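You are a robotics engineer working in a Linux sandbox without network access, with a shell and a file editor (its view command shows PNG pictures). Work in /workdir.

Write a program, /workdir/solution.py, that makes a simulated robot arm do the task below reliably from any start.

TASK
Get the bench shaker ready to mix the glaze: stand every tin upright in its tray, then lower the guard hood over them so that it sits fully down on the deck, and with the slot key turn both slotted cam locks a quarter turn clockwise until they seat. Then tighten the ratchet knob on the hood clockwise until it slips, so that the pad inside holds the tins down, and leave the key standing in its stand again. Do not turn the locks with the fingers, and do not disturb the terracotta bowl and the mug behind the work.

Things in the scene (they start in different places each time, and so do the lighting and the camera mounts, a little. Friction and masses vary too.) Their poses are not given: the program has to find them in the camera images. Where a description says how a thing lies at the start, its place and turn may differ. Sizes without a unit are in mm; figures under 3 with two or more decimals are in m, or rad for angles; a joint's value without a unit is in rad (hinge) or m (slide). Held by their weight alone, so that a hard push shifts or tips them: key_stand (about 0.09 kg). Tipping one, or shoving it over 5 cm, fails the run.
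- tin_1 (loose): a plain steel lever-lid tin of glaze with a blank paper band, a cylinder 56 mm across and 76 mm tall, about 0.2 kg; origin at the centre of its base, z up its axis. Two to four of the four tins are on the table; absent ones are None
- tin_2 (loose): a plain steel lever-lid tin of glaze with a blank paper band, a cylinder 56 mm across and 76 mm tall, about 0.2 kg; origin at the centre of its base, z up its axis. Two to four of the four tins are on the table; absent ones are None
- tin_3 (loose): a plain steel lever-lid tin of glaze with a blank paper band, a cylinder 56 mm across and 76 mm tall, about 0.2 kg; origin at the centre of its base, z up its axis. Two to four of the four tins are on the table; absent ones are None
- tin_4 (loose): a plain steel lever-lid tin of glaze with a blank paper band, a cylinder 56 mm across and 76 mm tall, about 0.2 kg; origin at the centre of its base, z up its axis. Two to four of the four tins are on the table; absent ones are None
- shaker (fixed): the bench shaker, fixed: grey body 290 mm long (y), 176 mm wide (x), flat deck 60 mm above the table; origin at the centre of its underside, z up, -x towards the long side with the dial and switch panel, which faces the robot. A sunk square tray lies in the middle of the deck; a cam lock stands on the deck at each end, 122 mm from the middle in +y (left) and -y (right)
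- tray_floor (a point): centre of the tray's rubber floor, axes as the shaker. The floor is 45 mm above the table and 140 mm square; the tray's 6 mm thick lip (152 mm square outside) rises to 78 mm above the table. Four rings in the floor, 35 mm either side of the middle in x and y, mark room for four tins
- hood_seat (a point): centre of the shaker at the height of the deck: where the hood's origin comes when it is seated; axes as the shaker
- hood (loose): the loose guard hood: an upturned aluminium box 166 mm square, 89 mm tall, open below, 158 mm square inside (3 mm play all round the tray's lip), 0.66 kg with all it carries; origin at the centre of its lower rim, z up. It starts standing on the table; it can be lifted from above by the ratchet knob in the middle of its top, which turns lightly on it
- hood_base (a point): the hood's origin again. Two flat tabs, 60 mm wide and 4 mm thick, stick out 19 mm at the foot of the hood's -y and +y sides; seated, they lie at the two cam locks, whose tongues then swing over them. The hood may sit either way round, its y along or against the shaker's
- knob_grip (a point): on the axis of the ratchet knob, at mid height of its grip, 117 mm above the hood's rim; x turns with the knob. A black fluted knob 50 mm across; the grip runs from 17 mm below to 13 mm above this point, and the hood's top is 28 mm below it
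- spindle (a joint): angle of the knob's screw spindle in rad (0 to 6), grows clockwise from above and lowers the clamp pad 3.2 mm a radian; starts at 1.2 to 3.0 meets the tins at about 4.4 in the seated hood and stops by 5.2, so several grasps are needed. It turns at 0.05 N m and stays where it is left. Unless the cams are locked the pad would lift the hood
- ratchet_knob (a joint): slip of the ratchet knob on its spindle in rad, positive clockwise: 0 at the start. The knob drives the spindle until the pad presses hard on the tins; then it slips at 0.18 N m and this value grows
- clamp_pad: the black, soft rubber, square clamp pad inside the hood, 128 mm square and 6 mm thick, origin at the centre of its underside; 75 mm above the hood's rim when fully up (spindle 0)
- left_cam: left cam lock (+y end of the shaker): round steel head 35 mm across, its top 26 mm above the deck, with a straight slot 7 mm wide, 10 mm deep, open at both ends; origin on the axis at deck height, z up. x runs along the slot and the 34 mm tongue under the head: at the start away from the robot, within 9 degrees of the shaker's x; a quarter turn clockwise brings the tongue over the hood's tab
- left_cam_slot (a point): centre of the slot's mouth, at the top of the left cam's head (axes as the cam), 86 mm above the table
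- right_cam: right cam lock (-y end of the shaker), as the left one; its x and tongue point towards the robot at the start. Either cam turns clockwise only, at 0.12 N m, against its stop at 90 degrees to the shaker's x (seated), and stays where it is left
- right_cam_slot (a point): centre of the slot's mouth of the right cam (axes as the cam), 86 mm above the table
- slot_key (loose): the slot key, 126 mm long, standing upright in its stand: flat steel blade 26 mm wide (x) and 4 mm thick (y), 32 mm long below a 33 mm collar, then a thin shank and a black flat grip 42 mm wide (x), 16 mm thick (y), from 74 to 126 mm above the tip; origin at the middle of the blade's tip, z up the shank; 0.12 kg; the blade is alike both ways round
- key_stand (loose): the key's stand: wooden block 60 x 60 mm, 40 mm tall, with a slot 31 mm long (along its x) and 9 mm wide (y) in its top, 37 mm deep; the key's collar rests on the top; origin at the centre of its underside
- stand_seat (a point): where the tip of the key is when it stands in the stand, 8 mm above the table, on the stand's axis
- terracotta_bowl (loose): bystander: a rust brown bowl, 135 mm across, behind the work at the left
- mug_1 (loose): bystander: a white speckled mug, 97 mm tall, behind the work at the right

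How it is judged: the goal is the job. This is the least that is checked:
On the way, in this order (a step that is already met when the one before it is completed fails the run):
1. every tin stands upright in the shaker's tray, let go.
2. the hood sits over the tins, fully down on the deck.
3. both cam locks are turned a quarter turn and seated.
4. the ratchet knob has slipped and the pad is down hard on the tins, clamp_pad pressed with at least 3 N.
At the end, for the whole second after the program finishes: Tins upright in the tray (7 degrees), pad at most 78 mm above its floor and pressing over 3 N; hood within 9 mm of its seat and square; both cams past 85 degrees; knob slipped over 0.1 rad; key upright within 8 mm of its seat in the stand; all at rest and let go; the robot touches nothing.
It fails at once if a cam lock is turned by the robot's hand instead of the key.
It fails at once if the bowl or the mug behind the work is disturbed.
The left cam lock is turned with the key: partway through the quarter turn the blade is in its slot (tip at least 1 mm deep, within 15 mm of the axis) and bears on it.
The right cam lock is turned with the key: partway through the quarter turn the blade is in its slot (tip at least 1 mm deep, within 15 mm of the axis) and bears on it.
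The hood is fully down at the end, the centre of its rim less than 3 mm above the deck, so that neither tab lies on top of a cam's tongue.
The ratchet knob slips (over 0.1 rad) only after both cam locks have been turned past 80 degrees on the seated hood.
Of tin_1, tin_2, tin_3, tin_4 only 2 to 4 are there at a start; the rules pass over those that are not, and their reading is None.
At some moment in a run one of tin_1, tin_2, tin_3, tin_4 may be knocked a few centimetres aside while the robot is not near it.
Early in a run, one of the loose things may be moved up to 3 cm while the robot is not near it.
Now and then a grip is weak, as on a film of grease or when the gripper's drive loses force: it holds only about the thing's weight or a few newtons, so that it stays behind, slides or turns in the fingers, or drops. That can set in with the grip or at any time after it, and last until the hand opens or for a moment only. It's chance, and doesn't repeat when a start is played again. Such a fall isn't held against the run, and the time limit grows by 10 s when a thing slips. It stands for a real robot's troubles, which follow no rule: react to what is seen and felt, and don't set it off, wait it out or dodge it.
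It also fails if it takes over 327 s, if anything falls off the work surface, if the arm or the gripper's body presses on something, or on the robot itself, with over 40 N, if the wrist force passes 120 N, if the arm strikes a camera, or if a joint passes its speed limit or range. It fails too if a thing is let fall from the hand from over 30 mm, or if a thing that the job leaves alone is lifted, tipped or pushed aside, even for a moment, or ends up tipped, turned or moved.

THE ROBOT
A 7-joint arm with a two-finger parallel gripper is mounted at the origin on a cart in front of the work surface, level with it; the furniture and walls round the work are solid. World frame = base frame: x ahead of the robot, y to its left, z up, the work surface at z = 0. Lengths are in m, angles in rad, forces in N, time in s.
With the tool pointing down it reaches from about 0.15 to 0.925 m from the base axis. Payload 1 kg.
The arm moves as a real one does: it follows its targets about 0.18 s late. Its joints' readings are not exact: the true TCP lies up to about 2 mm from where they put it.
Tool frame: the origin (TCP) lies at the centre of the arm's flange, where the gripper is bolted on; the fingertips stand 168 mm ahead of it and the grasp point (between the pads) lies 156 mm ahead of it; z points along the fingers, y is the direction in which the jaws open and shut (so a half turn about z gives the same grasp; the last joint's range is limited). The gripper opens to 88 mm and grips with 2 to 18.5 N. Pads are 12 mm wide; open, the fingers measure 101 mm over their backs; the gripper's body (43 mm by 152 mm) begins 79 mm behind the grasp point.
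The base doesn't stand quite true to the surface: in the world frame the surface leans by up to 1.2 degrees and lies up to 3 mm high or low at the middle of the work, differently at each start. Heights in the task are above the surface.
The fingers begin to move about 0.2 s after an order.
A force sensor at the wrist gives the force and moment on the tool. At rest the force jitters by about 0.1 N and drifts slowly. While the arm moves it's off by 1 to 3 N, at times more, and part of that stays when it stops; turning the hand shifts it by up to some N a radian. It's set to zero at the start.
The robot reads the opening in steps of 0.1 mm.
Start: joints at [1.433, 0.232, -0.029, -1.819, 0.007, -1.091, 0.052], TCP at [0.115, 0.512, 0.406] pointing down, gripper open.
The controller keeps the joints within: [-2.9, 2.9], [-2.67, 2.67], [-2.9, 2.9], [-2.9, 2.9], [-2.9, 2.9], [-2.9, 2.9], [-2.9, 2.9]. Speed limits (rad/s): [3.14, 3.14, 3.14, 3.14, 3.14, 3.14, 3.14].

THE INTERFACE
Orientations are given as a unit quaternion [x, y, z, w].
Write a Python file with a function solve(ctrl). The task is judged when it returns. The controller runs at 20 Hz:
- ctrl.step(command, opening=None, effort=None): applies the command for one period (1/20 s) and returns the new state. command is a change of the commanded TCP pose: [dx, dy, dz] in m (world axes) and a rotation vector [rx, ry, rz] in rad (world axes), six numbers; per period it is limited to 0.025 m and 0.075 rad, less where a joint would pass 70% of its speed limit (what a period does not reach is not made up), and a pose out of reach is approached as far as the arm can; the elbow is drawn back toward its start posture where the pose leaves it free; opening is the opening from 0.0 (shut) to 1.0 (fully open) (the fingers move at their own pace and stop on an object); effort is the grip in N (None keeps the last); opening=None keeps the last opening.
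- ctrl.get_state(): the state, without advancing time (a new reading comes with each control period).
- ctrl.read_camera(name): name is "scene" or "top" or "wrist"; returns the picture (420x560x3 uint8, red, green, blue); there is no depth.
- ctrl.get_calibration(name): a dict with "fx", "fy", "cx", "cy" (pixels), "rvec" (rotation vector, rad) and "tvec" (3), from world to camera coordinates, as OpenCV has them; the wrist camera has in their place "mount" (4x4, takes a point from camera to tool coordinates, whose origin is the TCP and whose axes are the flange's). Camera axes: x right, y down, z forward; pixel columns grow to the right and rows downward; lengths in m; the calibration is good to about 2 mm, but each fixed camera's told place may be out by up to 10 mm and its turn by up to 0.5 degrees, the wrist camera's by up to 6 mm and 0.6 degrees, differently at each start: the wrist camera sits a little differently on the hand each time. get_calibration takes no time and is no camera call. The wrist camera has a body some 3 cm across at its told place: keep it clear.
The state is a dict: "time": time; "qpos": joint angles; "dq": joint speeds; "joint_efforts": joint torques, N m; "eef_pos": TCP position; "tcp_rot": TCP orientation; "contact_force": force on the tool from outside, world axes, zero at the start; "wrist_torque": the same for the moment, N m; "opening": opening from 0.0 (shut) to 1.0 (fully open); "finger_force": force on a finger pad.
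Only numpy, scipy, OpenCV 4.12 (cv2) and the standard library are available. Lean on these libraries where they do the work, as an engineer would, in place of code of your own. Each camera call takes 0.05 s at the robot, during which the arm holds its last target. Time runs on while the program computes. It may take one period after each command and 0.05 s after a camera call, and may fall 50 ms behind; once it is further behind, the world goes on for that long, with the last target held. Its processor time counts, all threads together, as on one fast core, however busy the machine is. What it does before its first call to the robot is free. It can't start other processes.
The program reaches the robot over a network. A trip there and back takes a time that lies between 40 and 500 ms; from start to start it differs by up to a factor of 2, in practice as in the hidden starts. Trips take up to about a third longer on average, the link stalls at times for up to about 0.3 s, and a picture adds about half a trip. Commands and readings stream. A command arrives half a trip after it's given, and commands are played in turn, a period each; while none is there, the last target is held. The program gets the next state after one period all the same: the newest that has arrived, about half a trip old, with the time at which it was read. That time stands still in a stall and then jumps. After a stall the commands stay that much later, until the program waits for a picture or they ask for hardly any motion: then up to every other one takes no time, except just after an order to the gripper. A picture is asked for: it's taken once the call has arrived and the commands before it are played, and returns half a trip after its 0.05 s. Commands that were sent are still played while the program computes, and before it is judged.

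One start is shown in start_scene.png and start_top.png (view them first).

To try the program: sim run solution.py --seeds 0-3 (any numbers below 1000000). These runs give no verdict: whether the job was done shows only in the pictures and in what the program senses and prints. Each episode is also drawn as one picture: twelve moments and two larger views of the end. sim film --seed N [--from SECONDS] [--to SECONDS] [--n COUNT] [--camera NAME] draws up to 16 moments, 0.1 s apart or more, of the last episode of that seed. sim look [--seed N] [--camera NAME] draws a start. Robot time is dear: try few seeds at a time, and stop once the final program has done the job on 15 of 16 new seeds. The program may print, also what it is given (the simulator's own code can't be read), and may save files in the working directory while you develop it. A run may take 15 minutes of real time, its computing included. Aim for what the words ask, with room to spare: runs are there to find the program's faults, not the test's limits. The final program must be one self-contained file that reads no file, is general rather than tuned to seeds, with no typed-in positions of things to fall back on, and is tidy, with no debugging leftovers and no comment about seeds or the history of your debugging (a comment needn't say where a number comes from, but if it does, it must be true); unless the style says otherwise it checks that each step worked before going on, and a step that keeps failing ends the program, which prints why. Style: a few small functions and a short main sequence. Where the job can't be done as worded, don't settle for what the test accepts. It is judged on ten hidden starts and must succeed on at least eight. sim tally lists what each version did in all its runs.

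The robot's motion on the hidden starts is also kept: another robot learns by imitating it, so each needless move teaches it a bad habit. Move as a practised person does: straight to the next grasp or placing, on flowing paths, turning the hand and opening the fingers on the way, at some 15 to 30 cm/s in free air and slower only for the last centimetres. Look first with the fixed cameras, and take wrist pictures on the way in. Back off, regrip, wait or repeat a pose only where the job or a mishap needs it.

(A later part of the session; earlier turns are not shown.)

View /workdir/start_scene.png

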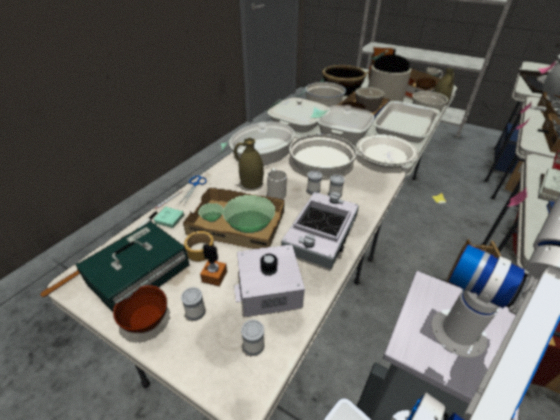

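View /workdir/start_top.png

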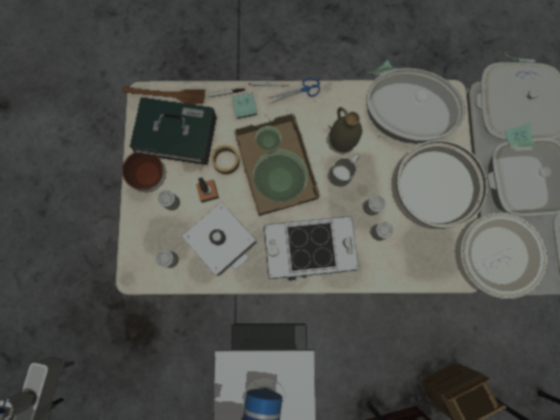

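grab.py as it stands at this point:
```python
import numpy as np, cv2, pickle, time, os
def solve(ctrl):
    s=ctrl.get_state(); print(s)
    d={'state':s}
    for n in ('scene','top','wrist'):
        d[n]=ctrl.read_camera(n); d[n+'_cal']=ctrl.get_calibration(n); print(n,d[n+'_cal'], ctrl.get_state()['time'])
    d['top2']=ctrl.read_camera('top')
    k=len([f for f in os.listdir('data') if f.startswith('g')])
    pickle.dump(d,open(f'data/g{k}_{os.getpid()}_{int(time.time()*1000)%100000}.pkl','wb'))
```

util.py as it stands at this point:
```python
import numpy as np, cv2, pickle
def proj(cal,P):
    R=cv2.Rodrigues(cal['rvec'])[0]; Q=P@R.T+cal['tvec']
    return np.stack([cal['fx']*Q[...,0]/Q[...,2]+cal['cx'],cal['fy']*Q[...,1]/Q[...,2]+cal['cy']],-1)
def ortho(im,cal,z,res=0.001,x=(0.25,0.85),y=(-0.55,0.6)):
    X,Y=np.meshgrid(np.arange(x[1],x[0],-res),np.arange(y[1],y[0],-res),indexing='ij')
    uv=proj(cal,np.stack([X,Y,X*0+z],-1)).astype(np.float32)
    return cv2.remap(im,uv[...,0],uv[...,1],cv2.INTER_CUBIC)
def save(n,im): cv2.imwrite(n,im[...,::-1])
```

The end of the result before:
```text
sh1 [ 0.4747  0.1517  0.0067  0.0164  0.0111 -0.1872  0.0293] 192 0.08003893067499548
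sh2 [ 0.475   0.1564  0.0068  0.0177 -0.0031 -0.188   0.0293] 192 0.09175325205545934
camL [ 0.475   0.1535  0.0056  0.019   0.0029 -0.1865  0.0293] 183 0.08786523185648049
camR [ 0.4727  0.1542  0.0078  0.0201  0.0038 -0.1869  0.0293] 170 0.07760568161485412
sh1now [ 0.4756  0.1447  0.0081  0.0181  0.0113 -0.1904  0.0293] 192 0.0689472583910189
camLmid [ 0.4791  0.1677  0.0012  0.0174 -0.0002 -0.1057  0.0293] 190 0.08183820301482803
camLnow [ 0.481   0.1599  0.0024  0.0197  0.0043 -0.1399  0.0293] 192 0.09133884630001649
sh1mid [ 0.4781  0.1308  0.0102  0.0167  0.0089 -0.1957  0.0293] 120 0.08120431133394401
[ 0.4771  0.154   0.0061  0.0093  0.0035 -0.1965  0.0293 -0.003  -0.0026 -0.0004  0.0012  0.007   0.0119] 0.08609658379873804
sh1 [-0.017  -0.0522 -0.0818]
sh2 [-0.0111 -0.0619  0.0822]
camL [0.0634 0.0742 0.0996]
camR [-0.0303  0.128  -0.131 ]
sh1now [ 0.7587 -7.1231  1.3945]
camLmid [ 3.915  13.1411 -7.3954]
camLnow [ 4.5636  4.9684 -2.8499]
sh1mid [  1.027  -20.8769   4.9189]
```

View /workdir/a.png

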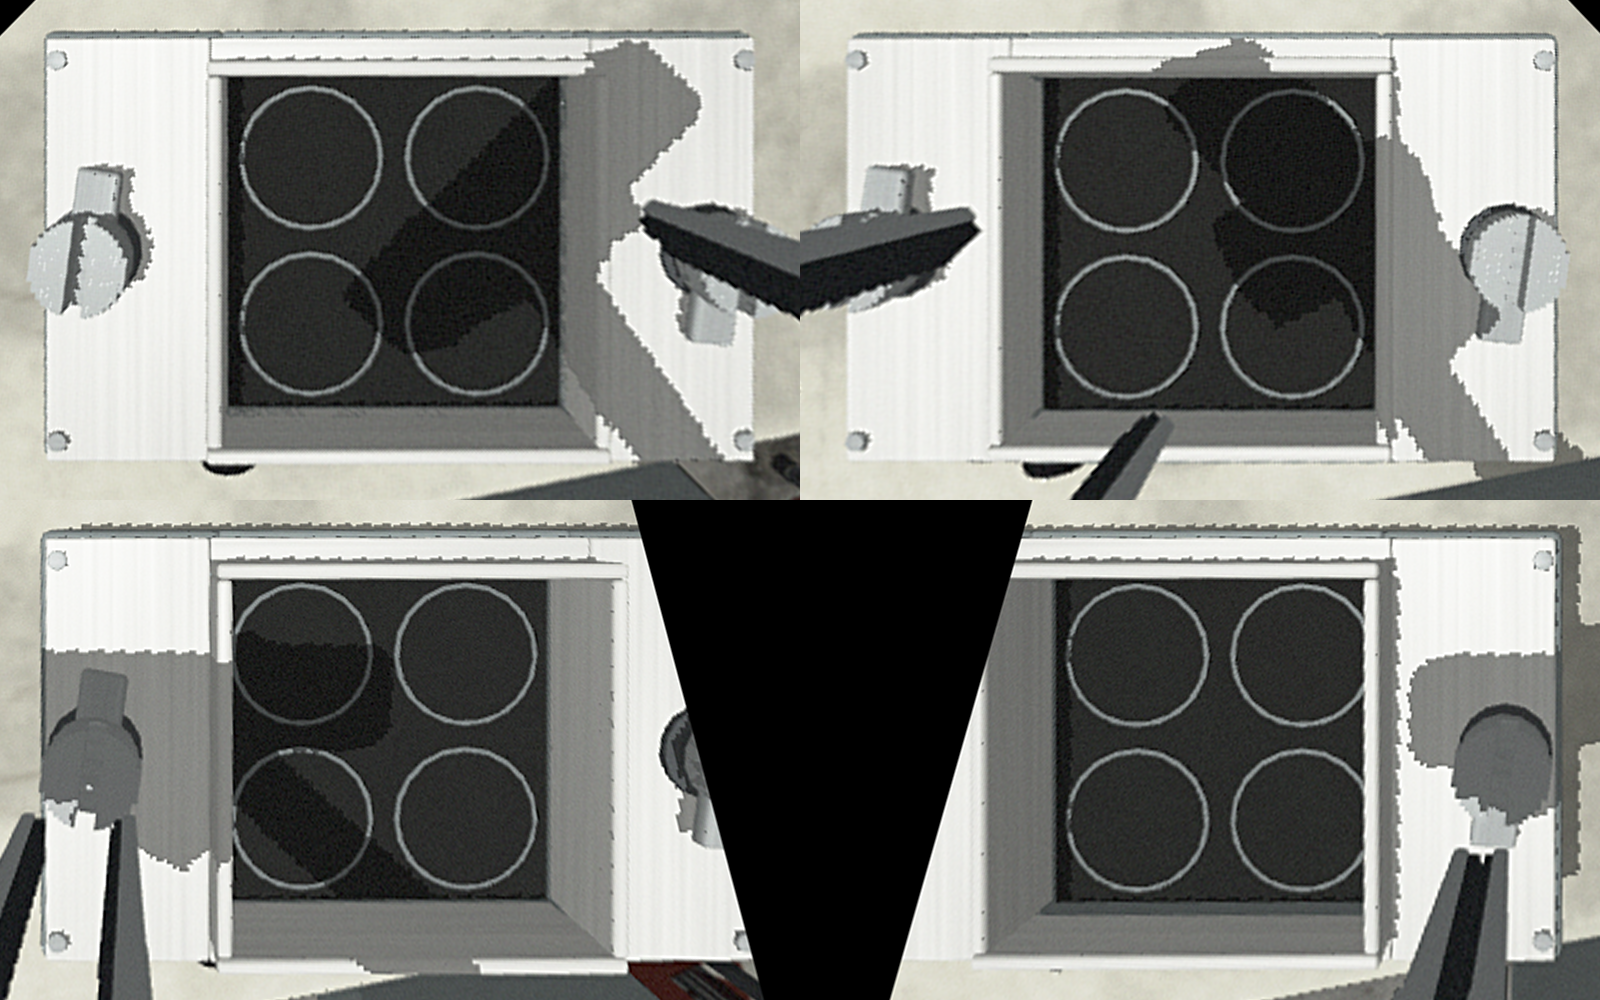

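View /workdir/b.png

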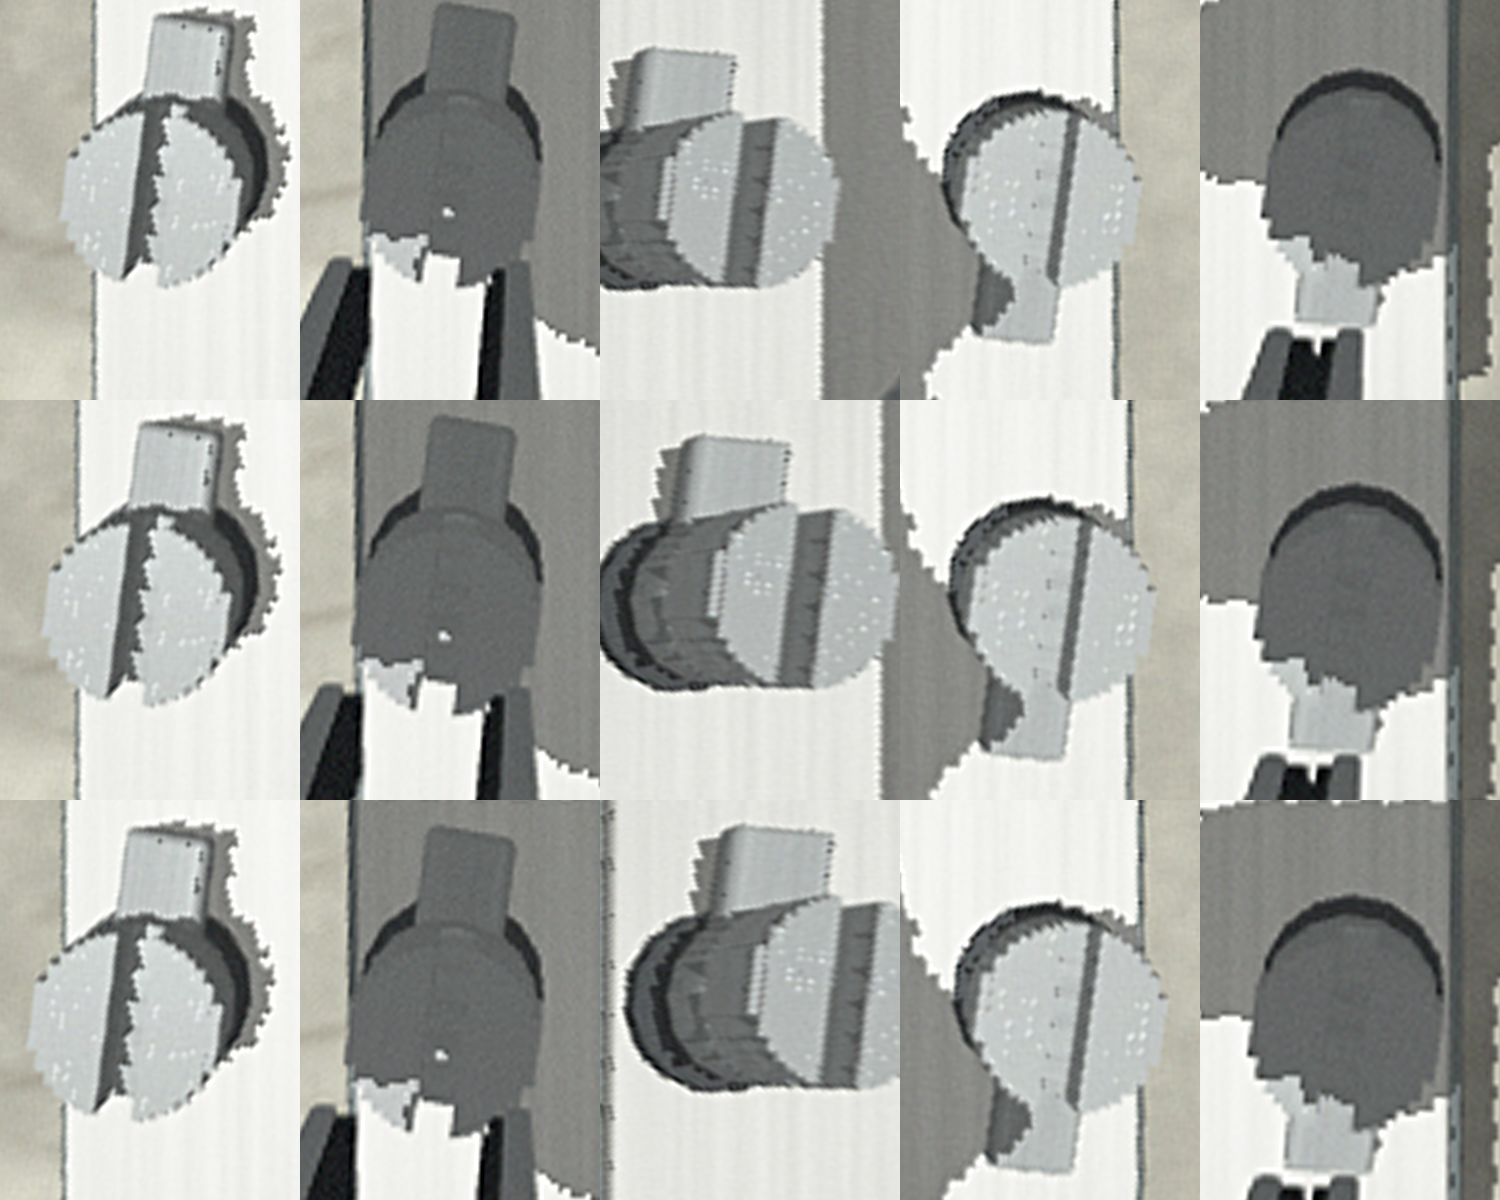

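```bash
cd /workdir; rm data/g*; cat > grab.py <<'E'
import pickle
def solve(ctrl):
    d={'state':ctrl.get_state()}
    for n in ('scene','top','wrist'):
        d[n]=ctrl.read_camera(n); d[n+'_cal']=ctrl.get_calibration(n)
    pickle.dump(d,open('data/last.pkl','wb'))
E
for s in $(seq 0 39); do sim run grab.py --seeds $s | head -1; mv data/last.pkl data/g$s.pkl; done
python3 - <<'E'
from util import *
D=[pickle.load(open(f'data/g{s}.pkl','rb')) for s in range(40)]
for cam in('top','scene'):
  for k in range(2):
    ims=[ortho(d[cam],d[cam+'_cal'],.076,.0028,(.3,.82)) for d in D[20*k:20*k+20]]
    save(f'{cam}{k}.png',np.vstack([np.hstack(ims[i*4:i*4+4]) for i in range(5)]))
ims=[d['wrist'][230:,:] for d in D[:18]]
save('a.png',np.vstack([np.hstack(ims[i*3:i*3+3]) for i in range(6)]))
E
```

View /workdir/top1.png

View /workdir/scene1.png

View /workdir/a.png

```text
seed 0: ran (1.63 s)
seed 1: ran (1.71 s)
seed 2: ran (1.67 s)
seed 3: ran (1.63 s)
seed 4: ran (1.63 s)
seed 5: ran (1.7 s)
seed 6: ran (1.63 s)
seed 7: ran (1.74 s)
seed 8: ran (1.7 s)
seed 9: ran (1.72 s)
seed 10: ran (1.68 s)
seed 11: ran (1.67 s)
seed 12: ran (1.64 s)
seed 13: ran (1.66 s)
seed 14: ran (1.72 s)
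seed 15: ran (1.66 s)
seed 16: ran (1.7 s)
seed 17: ran (1.63 s)
seed 18: ran (1.69 s)
seed 19: ran (1.72 s)
seed 20: ran (1.64 s)
seed 21: ran (1.63 s)
seed 22: ran (1.66 s)
seed 23: ran (1.63 s)
seed 24: ran (1.69 s)
seed 25: ran (1.64 s)
seed 26: ran (1.63 s)
seed 27: ran (1.74 s)
seed 28: ran (1.71 s)
seed 29: ran (1.67 s)
seed 30: ran (1.73 s)
seed 31: ran (1.63 s)
seed 32: ran (1.67 s)
seed 33: ran (1.67 s)
seed 34: ran (1.7 s)
seed 35: ran (1.63 s)
seed 36: ran (1.63 s)
seed 37: ran (1.69 s)
seed 38: ran (1.63 s)
seed 39: ran (1.69 s)
```

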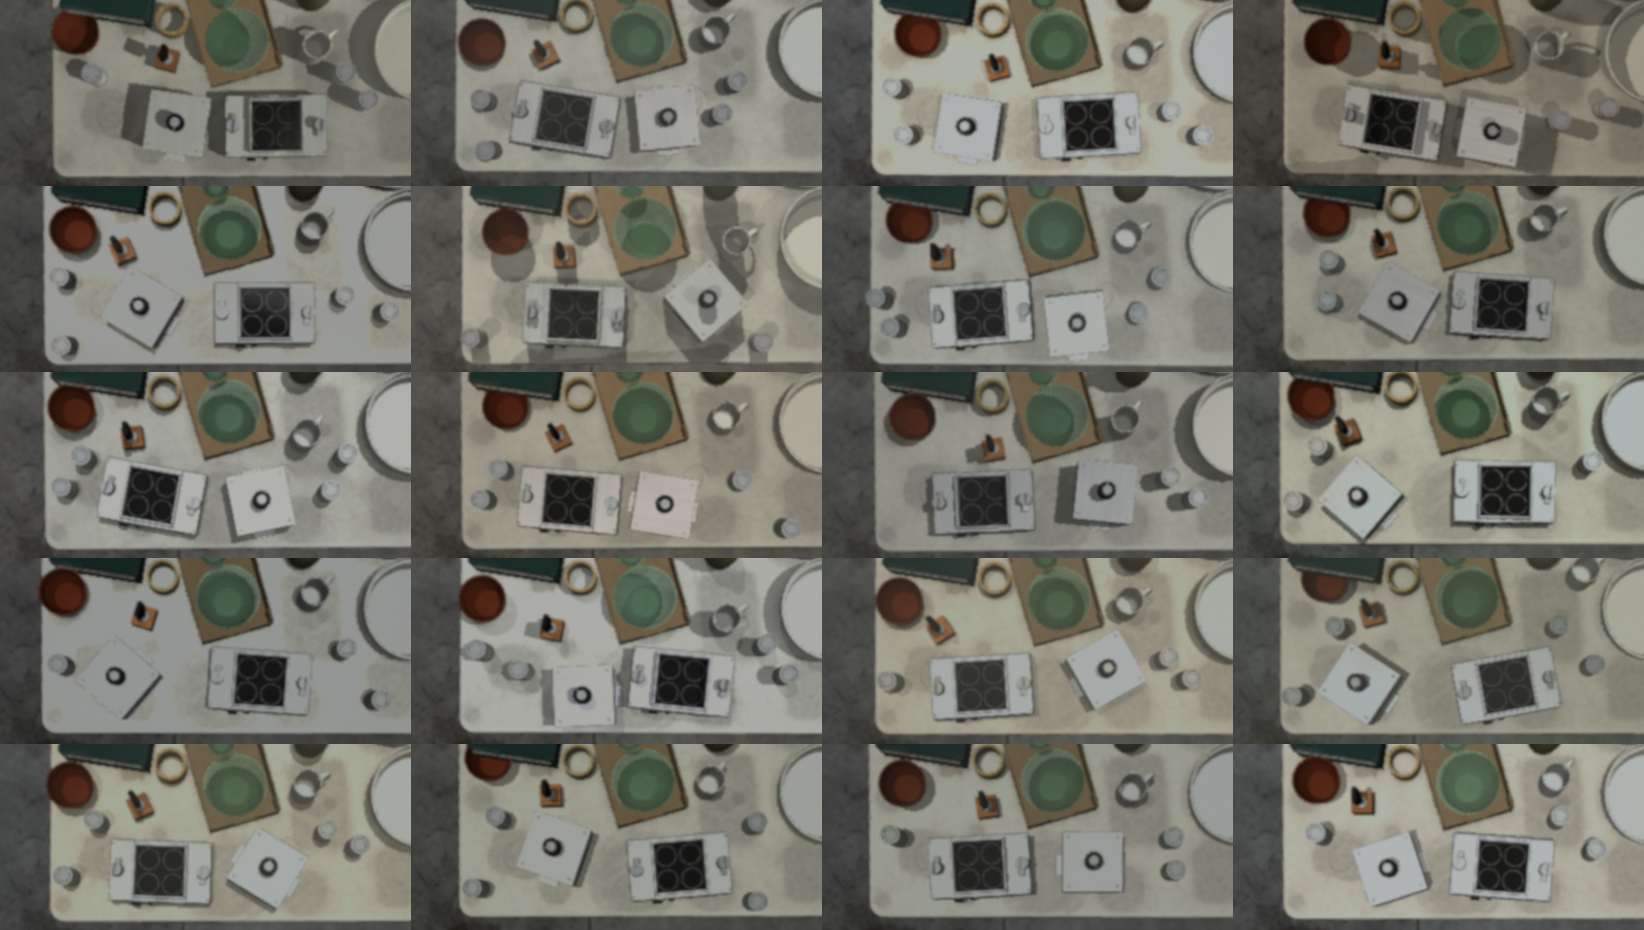

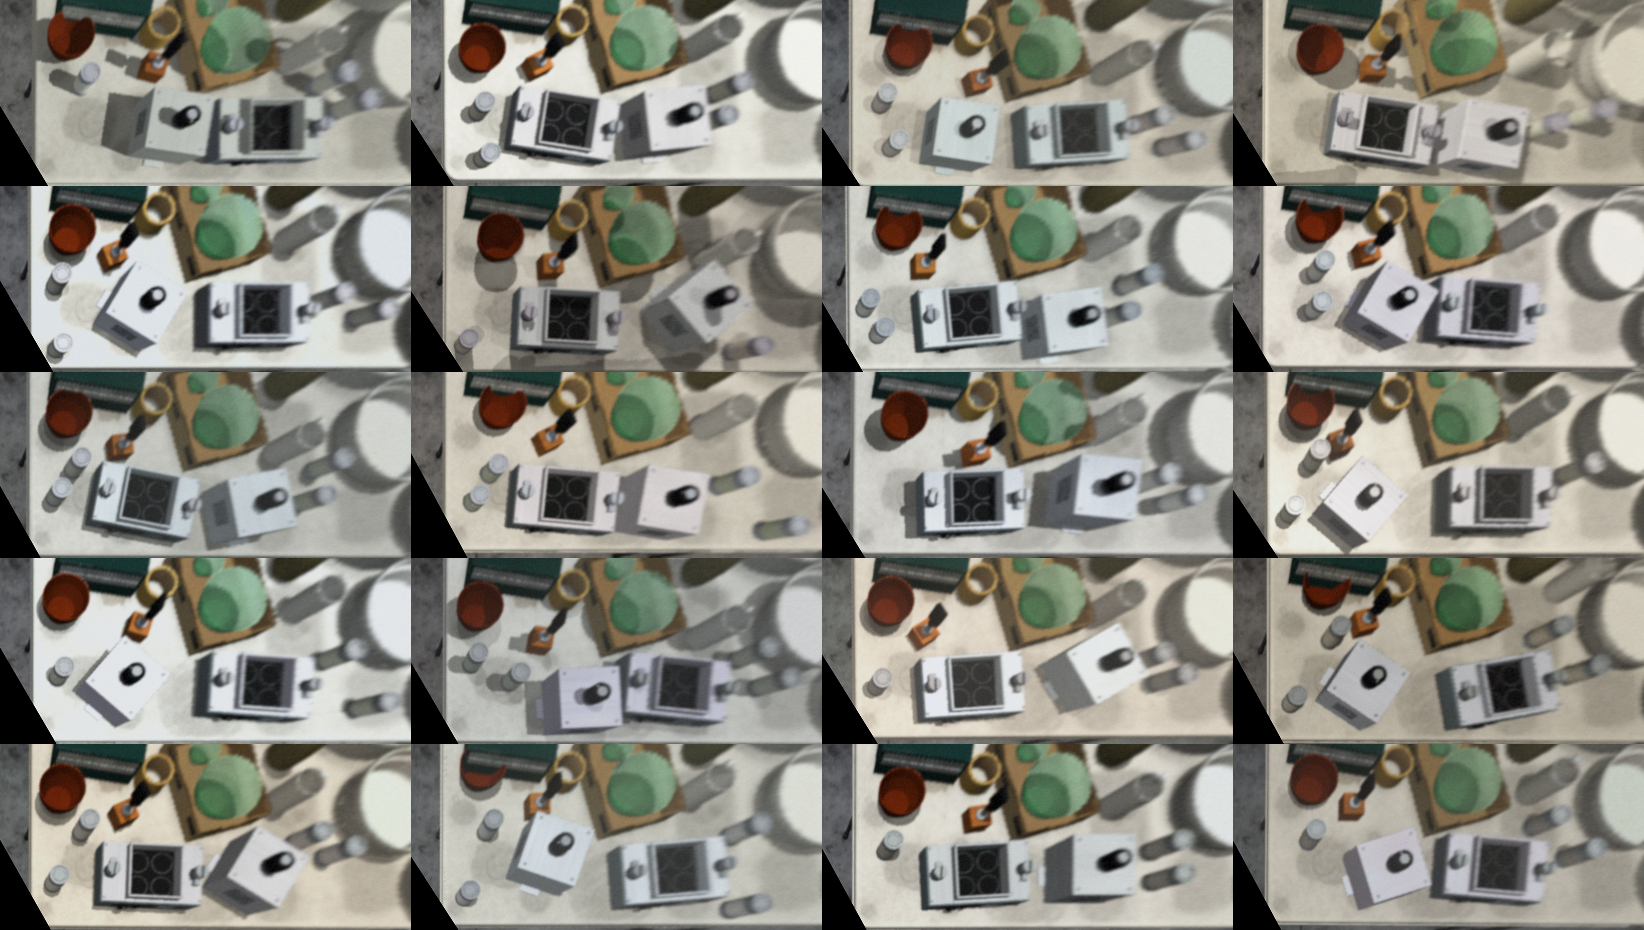

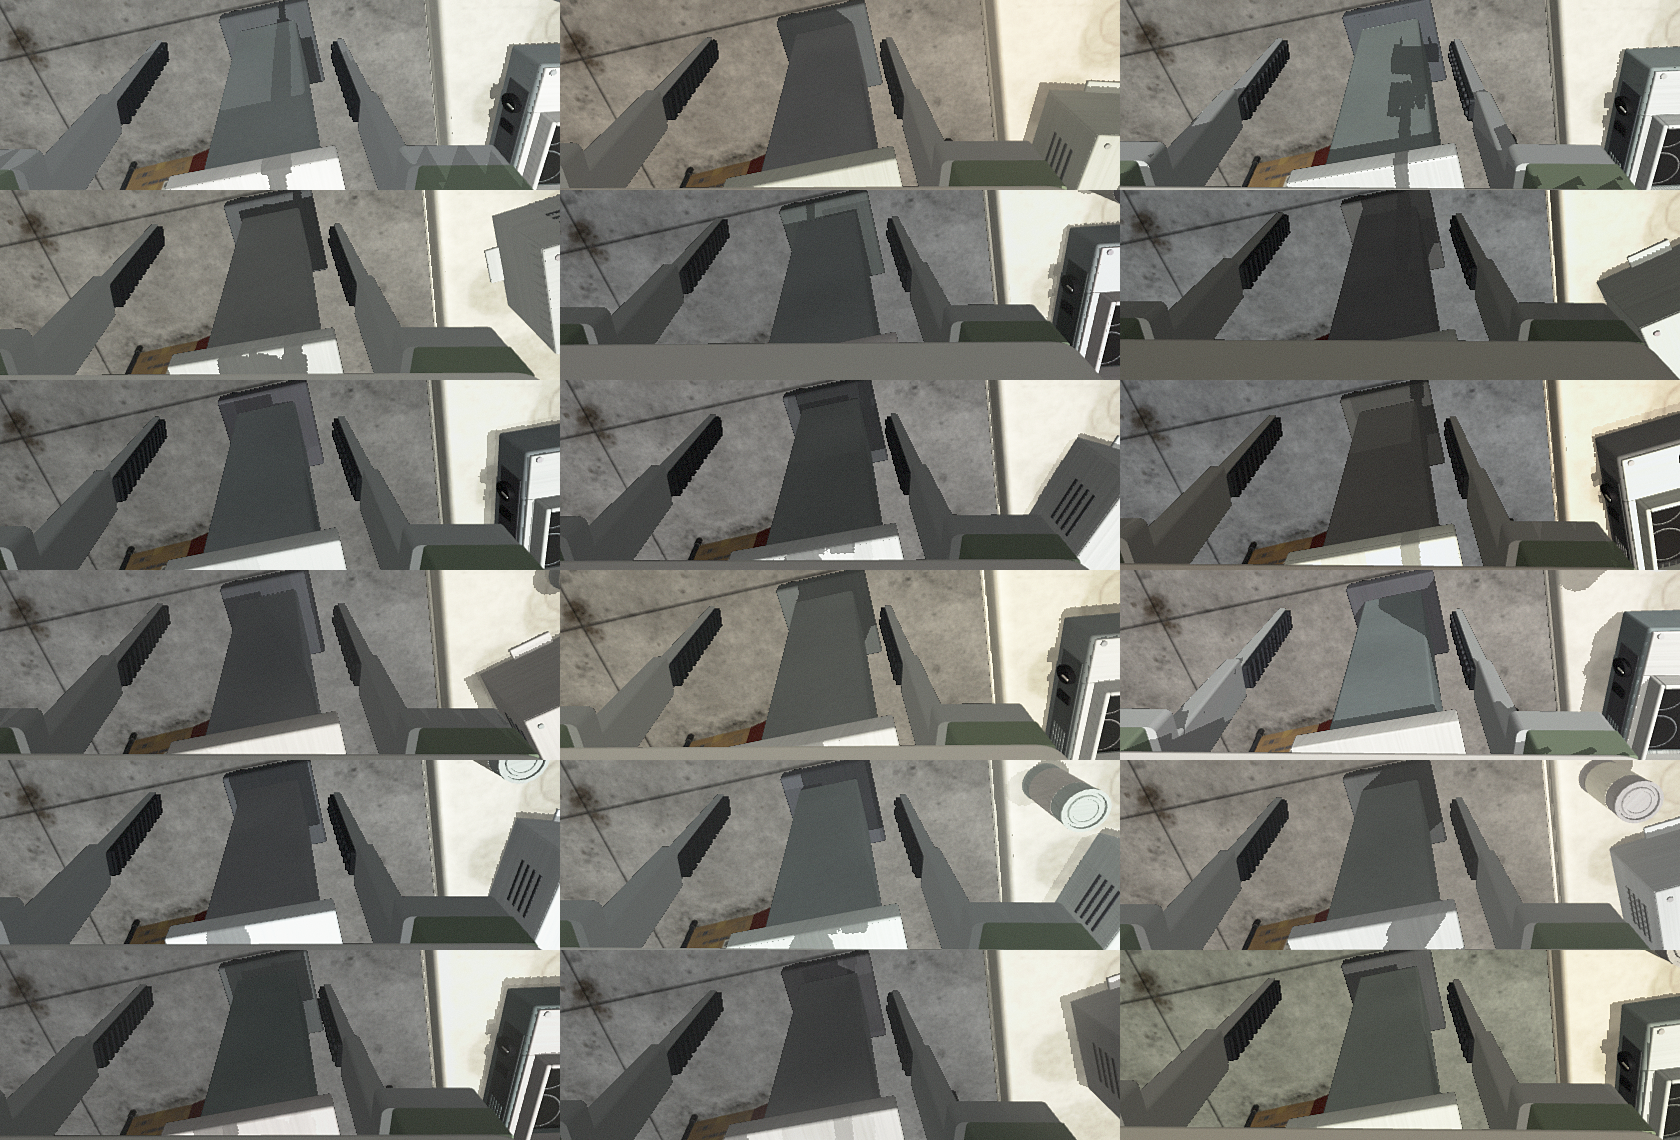

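```bash
cd /workdir; python3 - <<'E'
from util import *
D=[pickle.load(open(f'data/g{s}.pkl','rb')) for s in range(40)]
for cam in('top','scene'):
    ims=[]
    for d in D[20:40]:
        o=np.log(ortho(d[cam],d[cam+'_cal'],.076,.0028,(.3,.82)).astype(np.float32)+10)
        b=o[...,2]-(o[...,0]+o[...,1])/2; b-=np.median(b[80:160,60:360])
        ims.append(np.clip(100+b*900,0,255).astype(np.uint8))
    cv2.imwrite(f'{cam}1.png',np.vstack([np.hstack(ims[i*4:i*4+4]) for i in range(5)]))
E
```

View /workdir/top1.png

View /workdir/scene1.png

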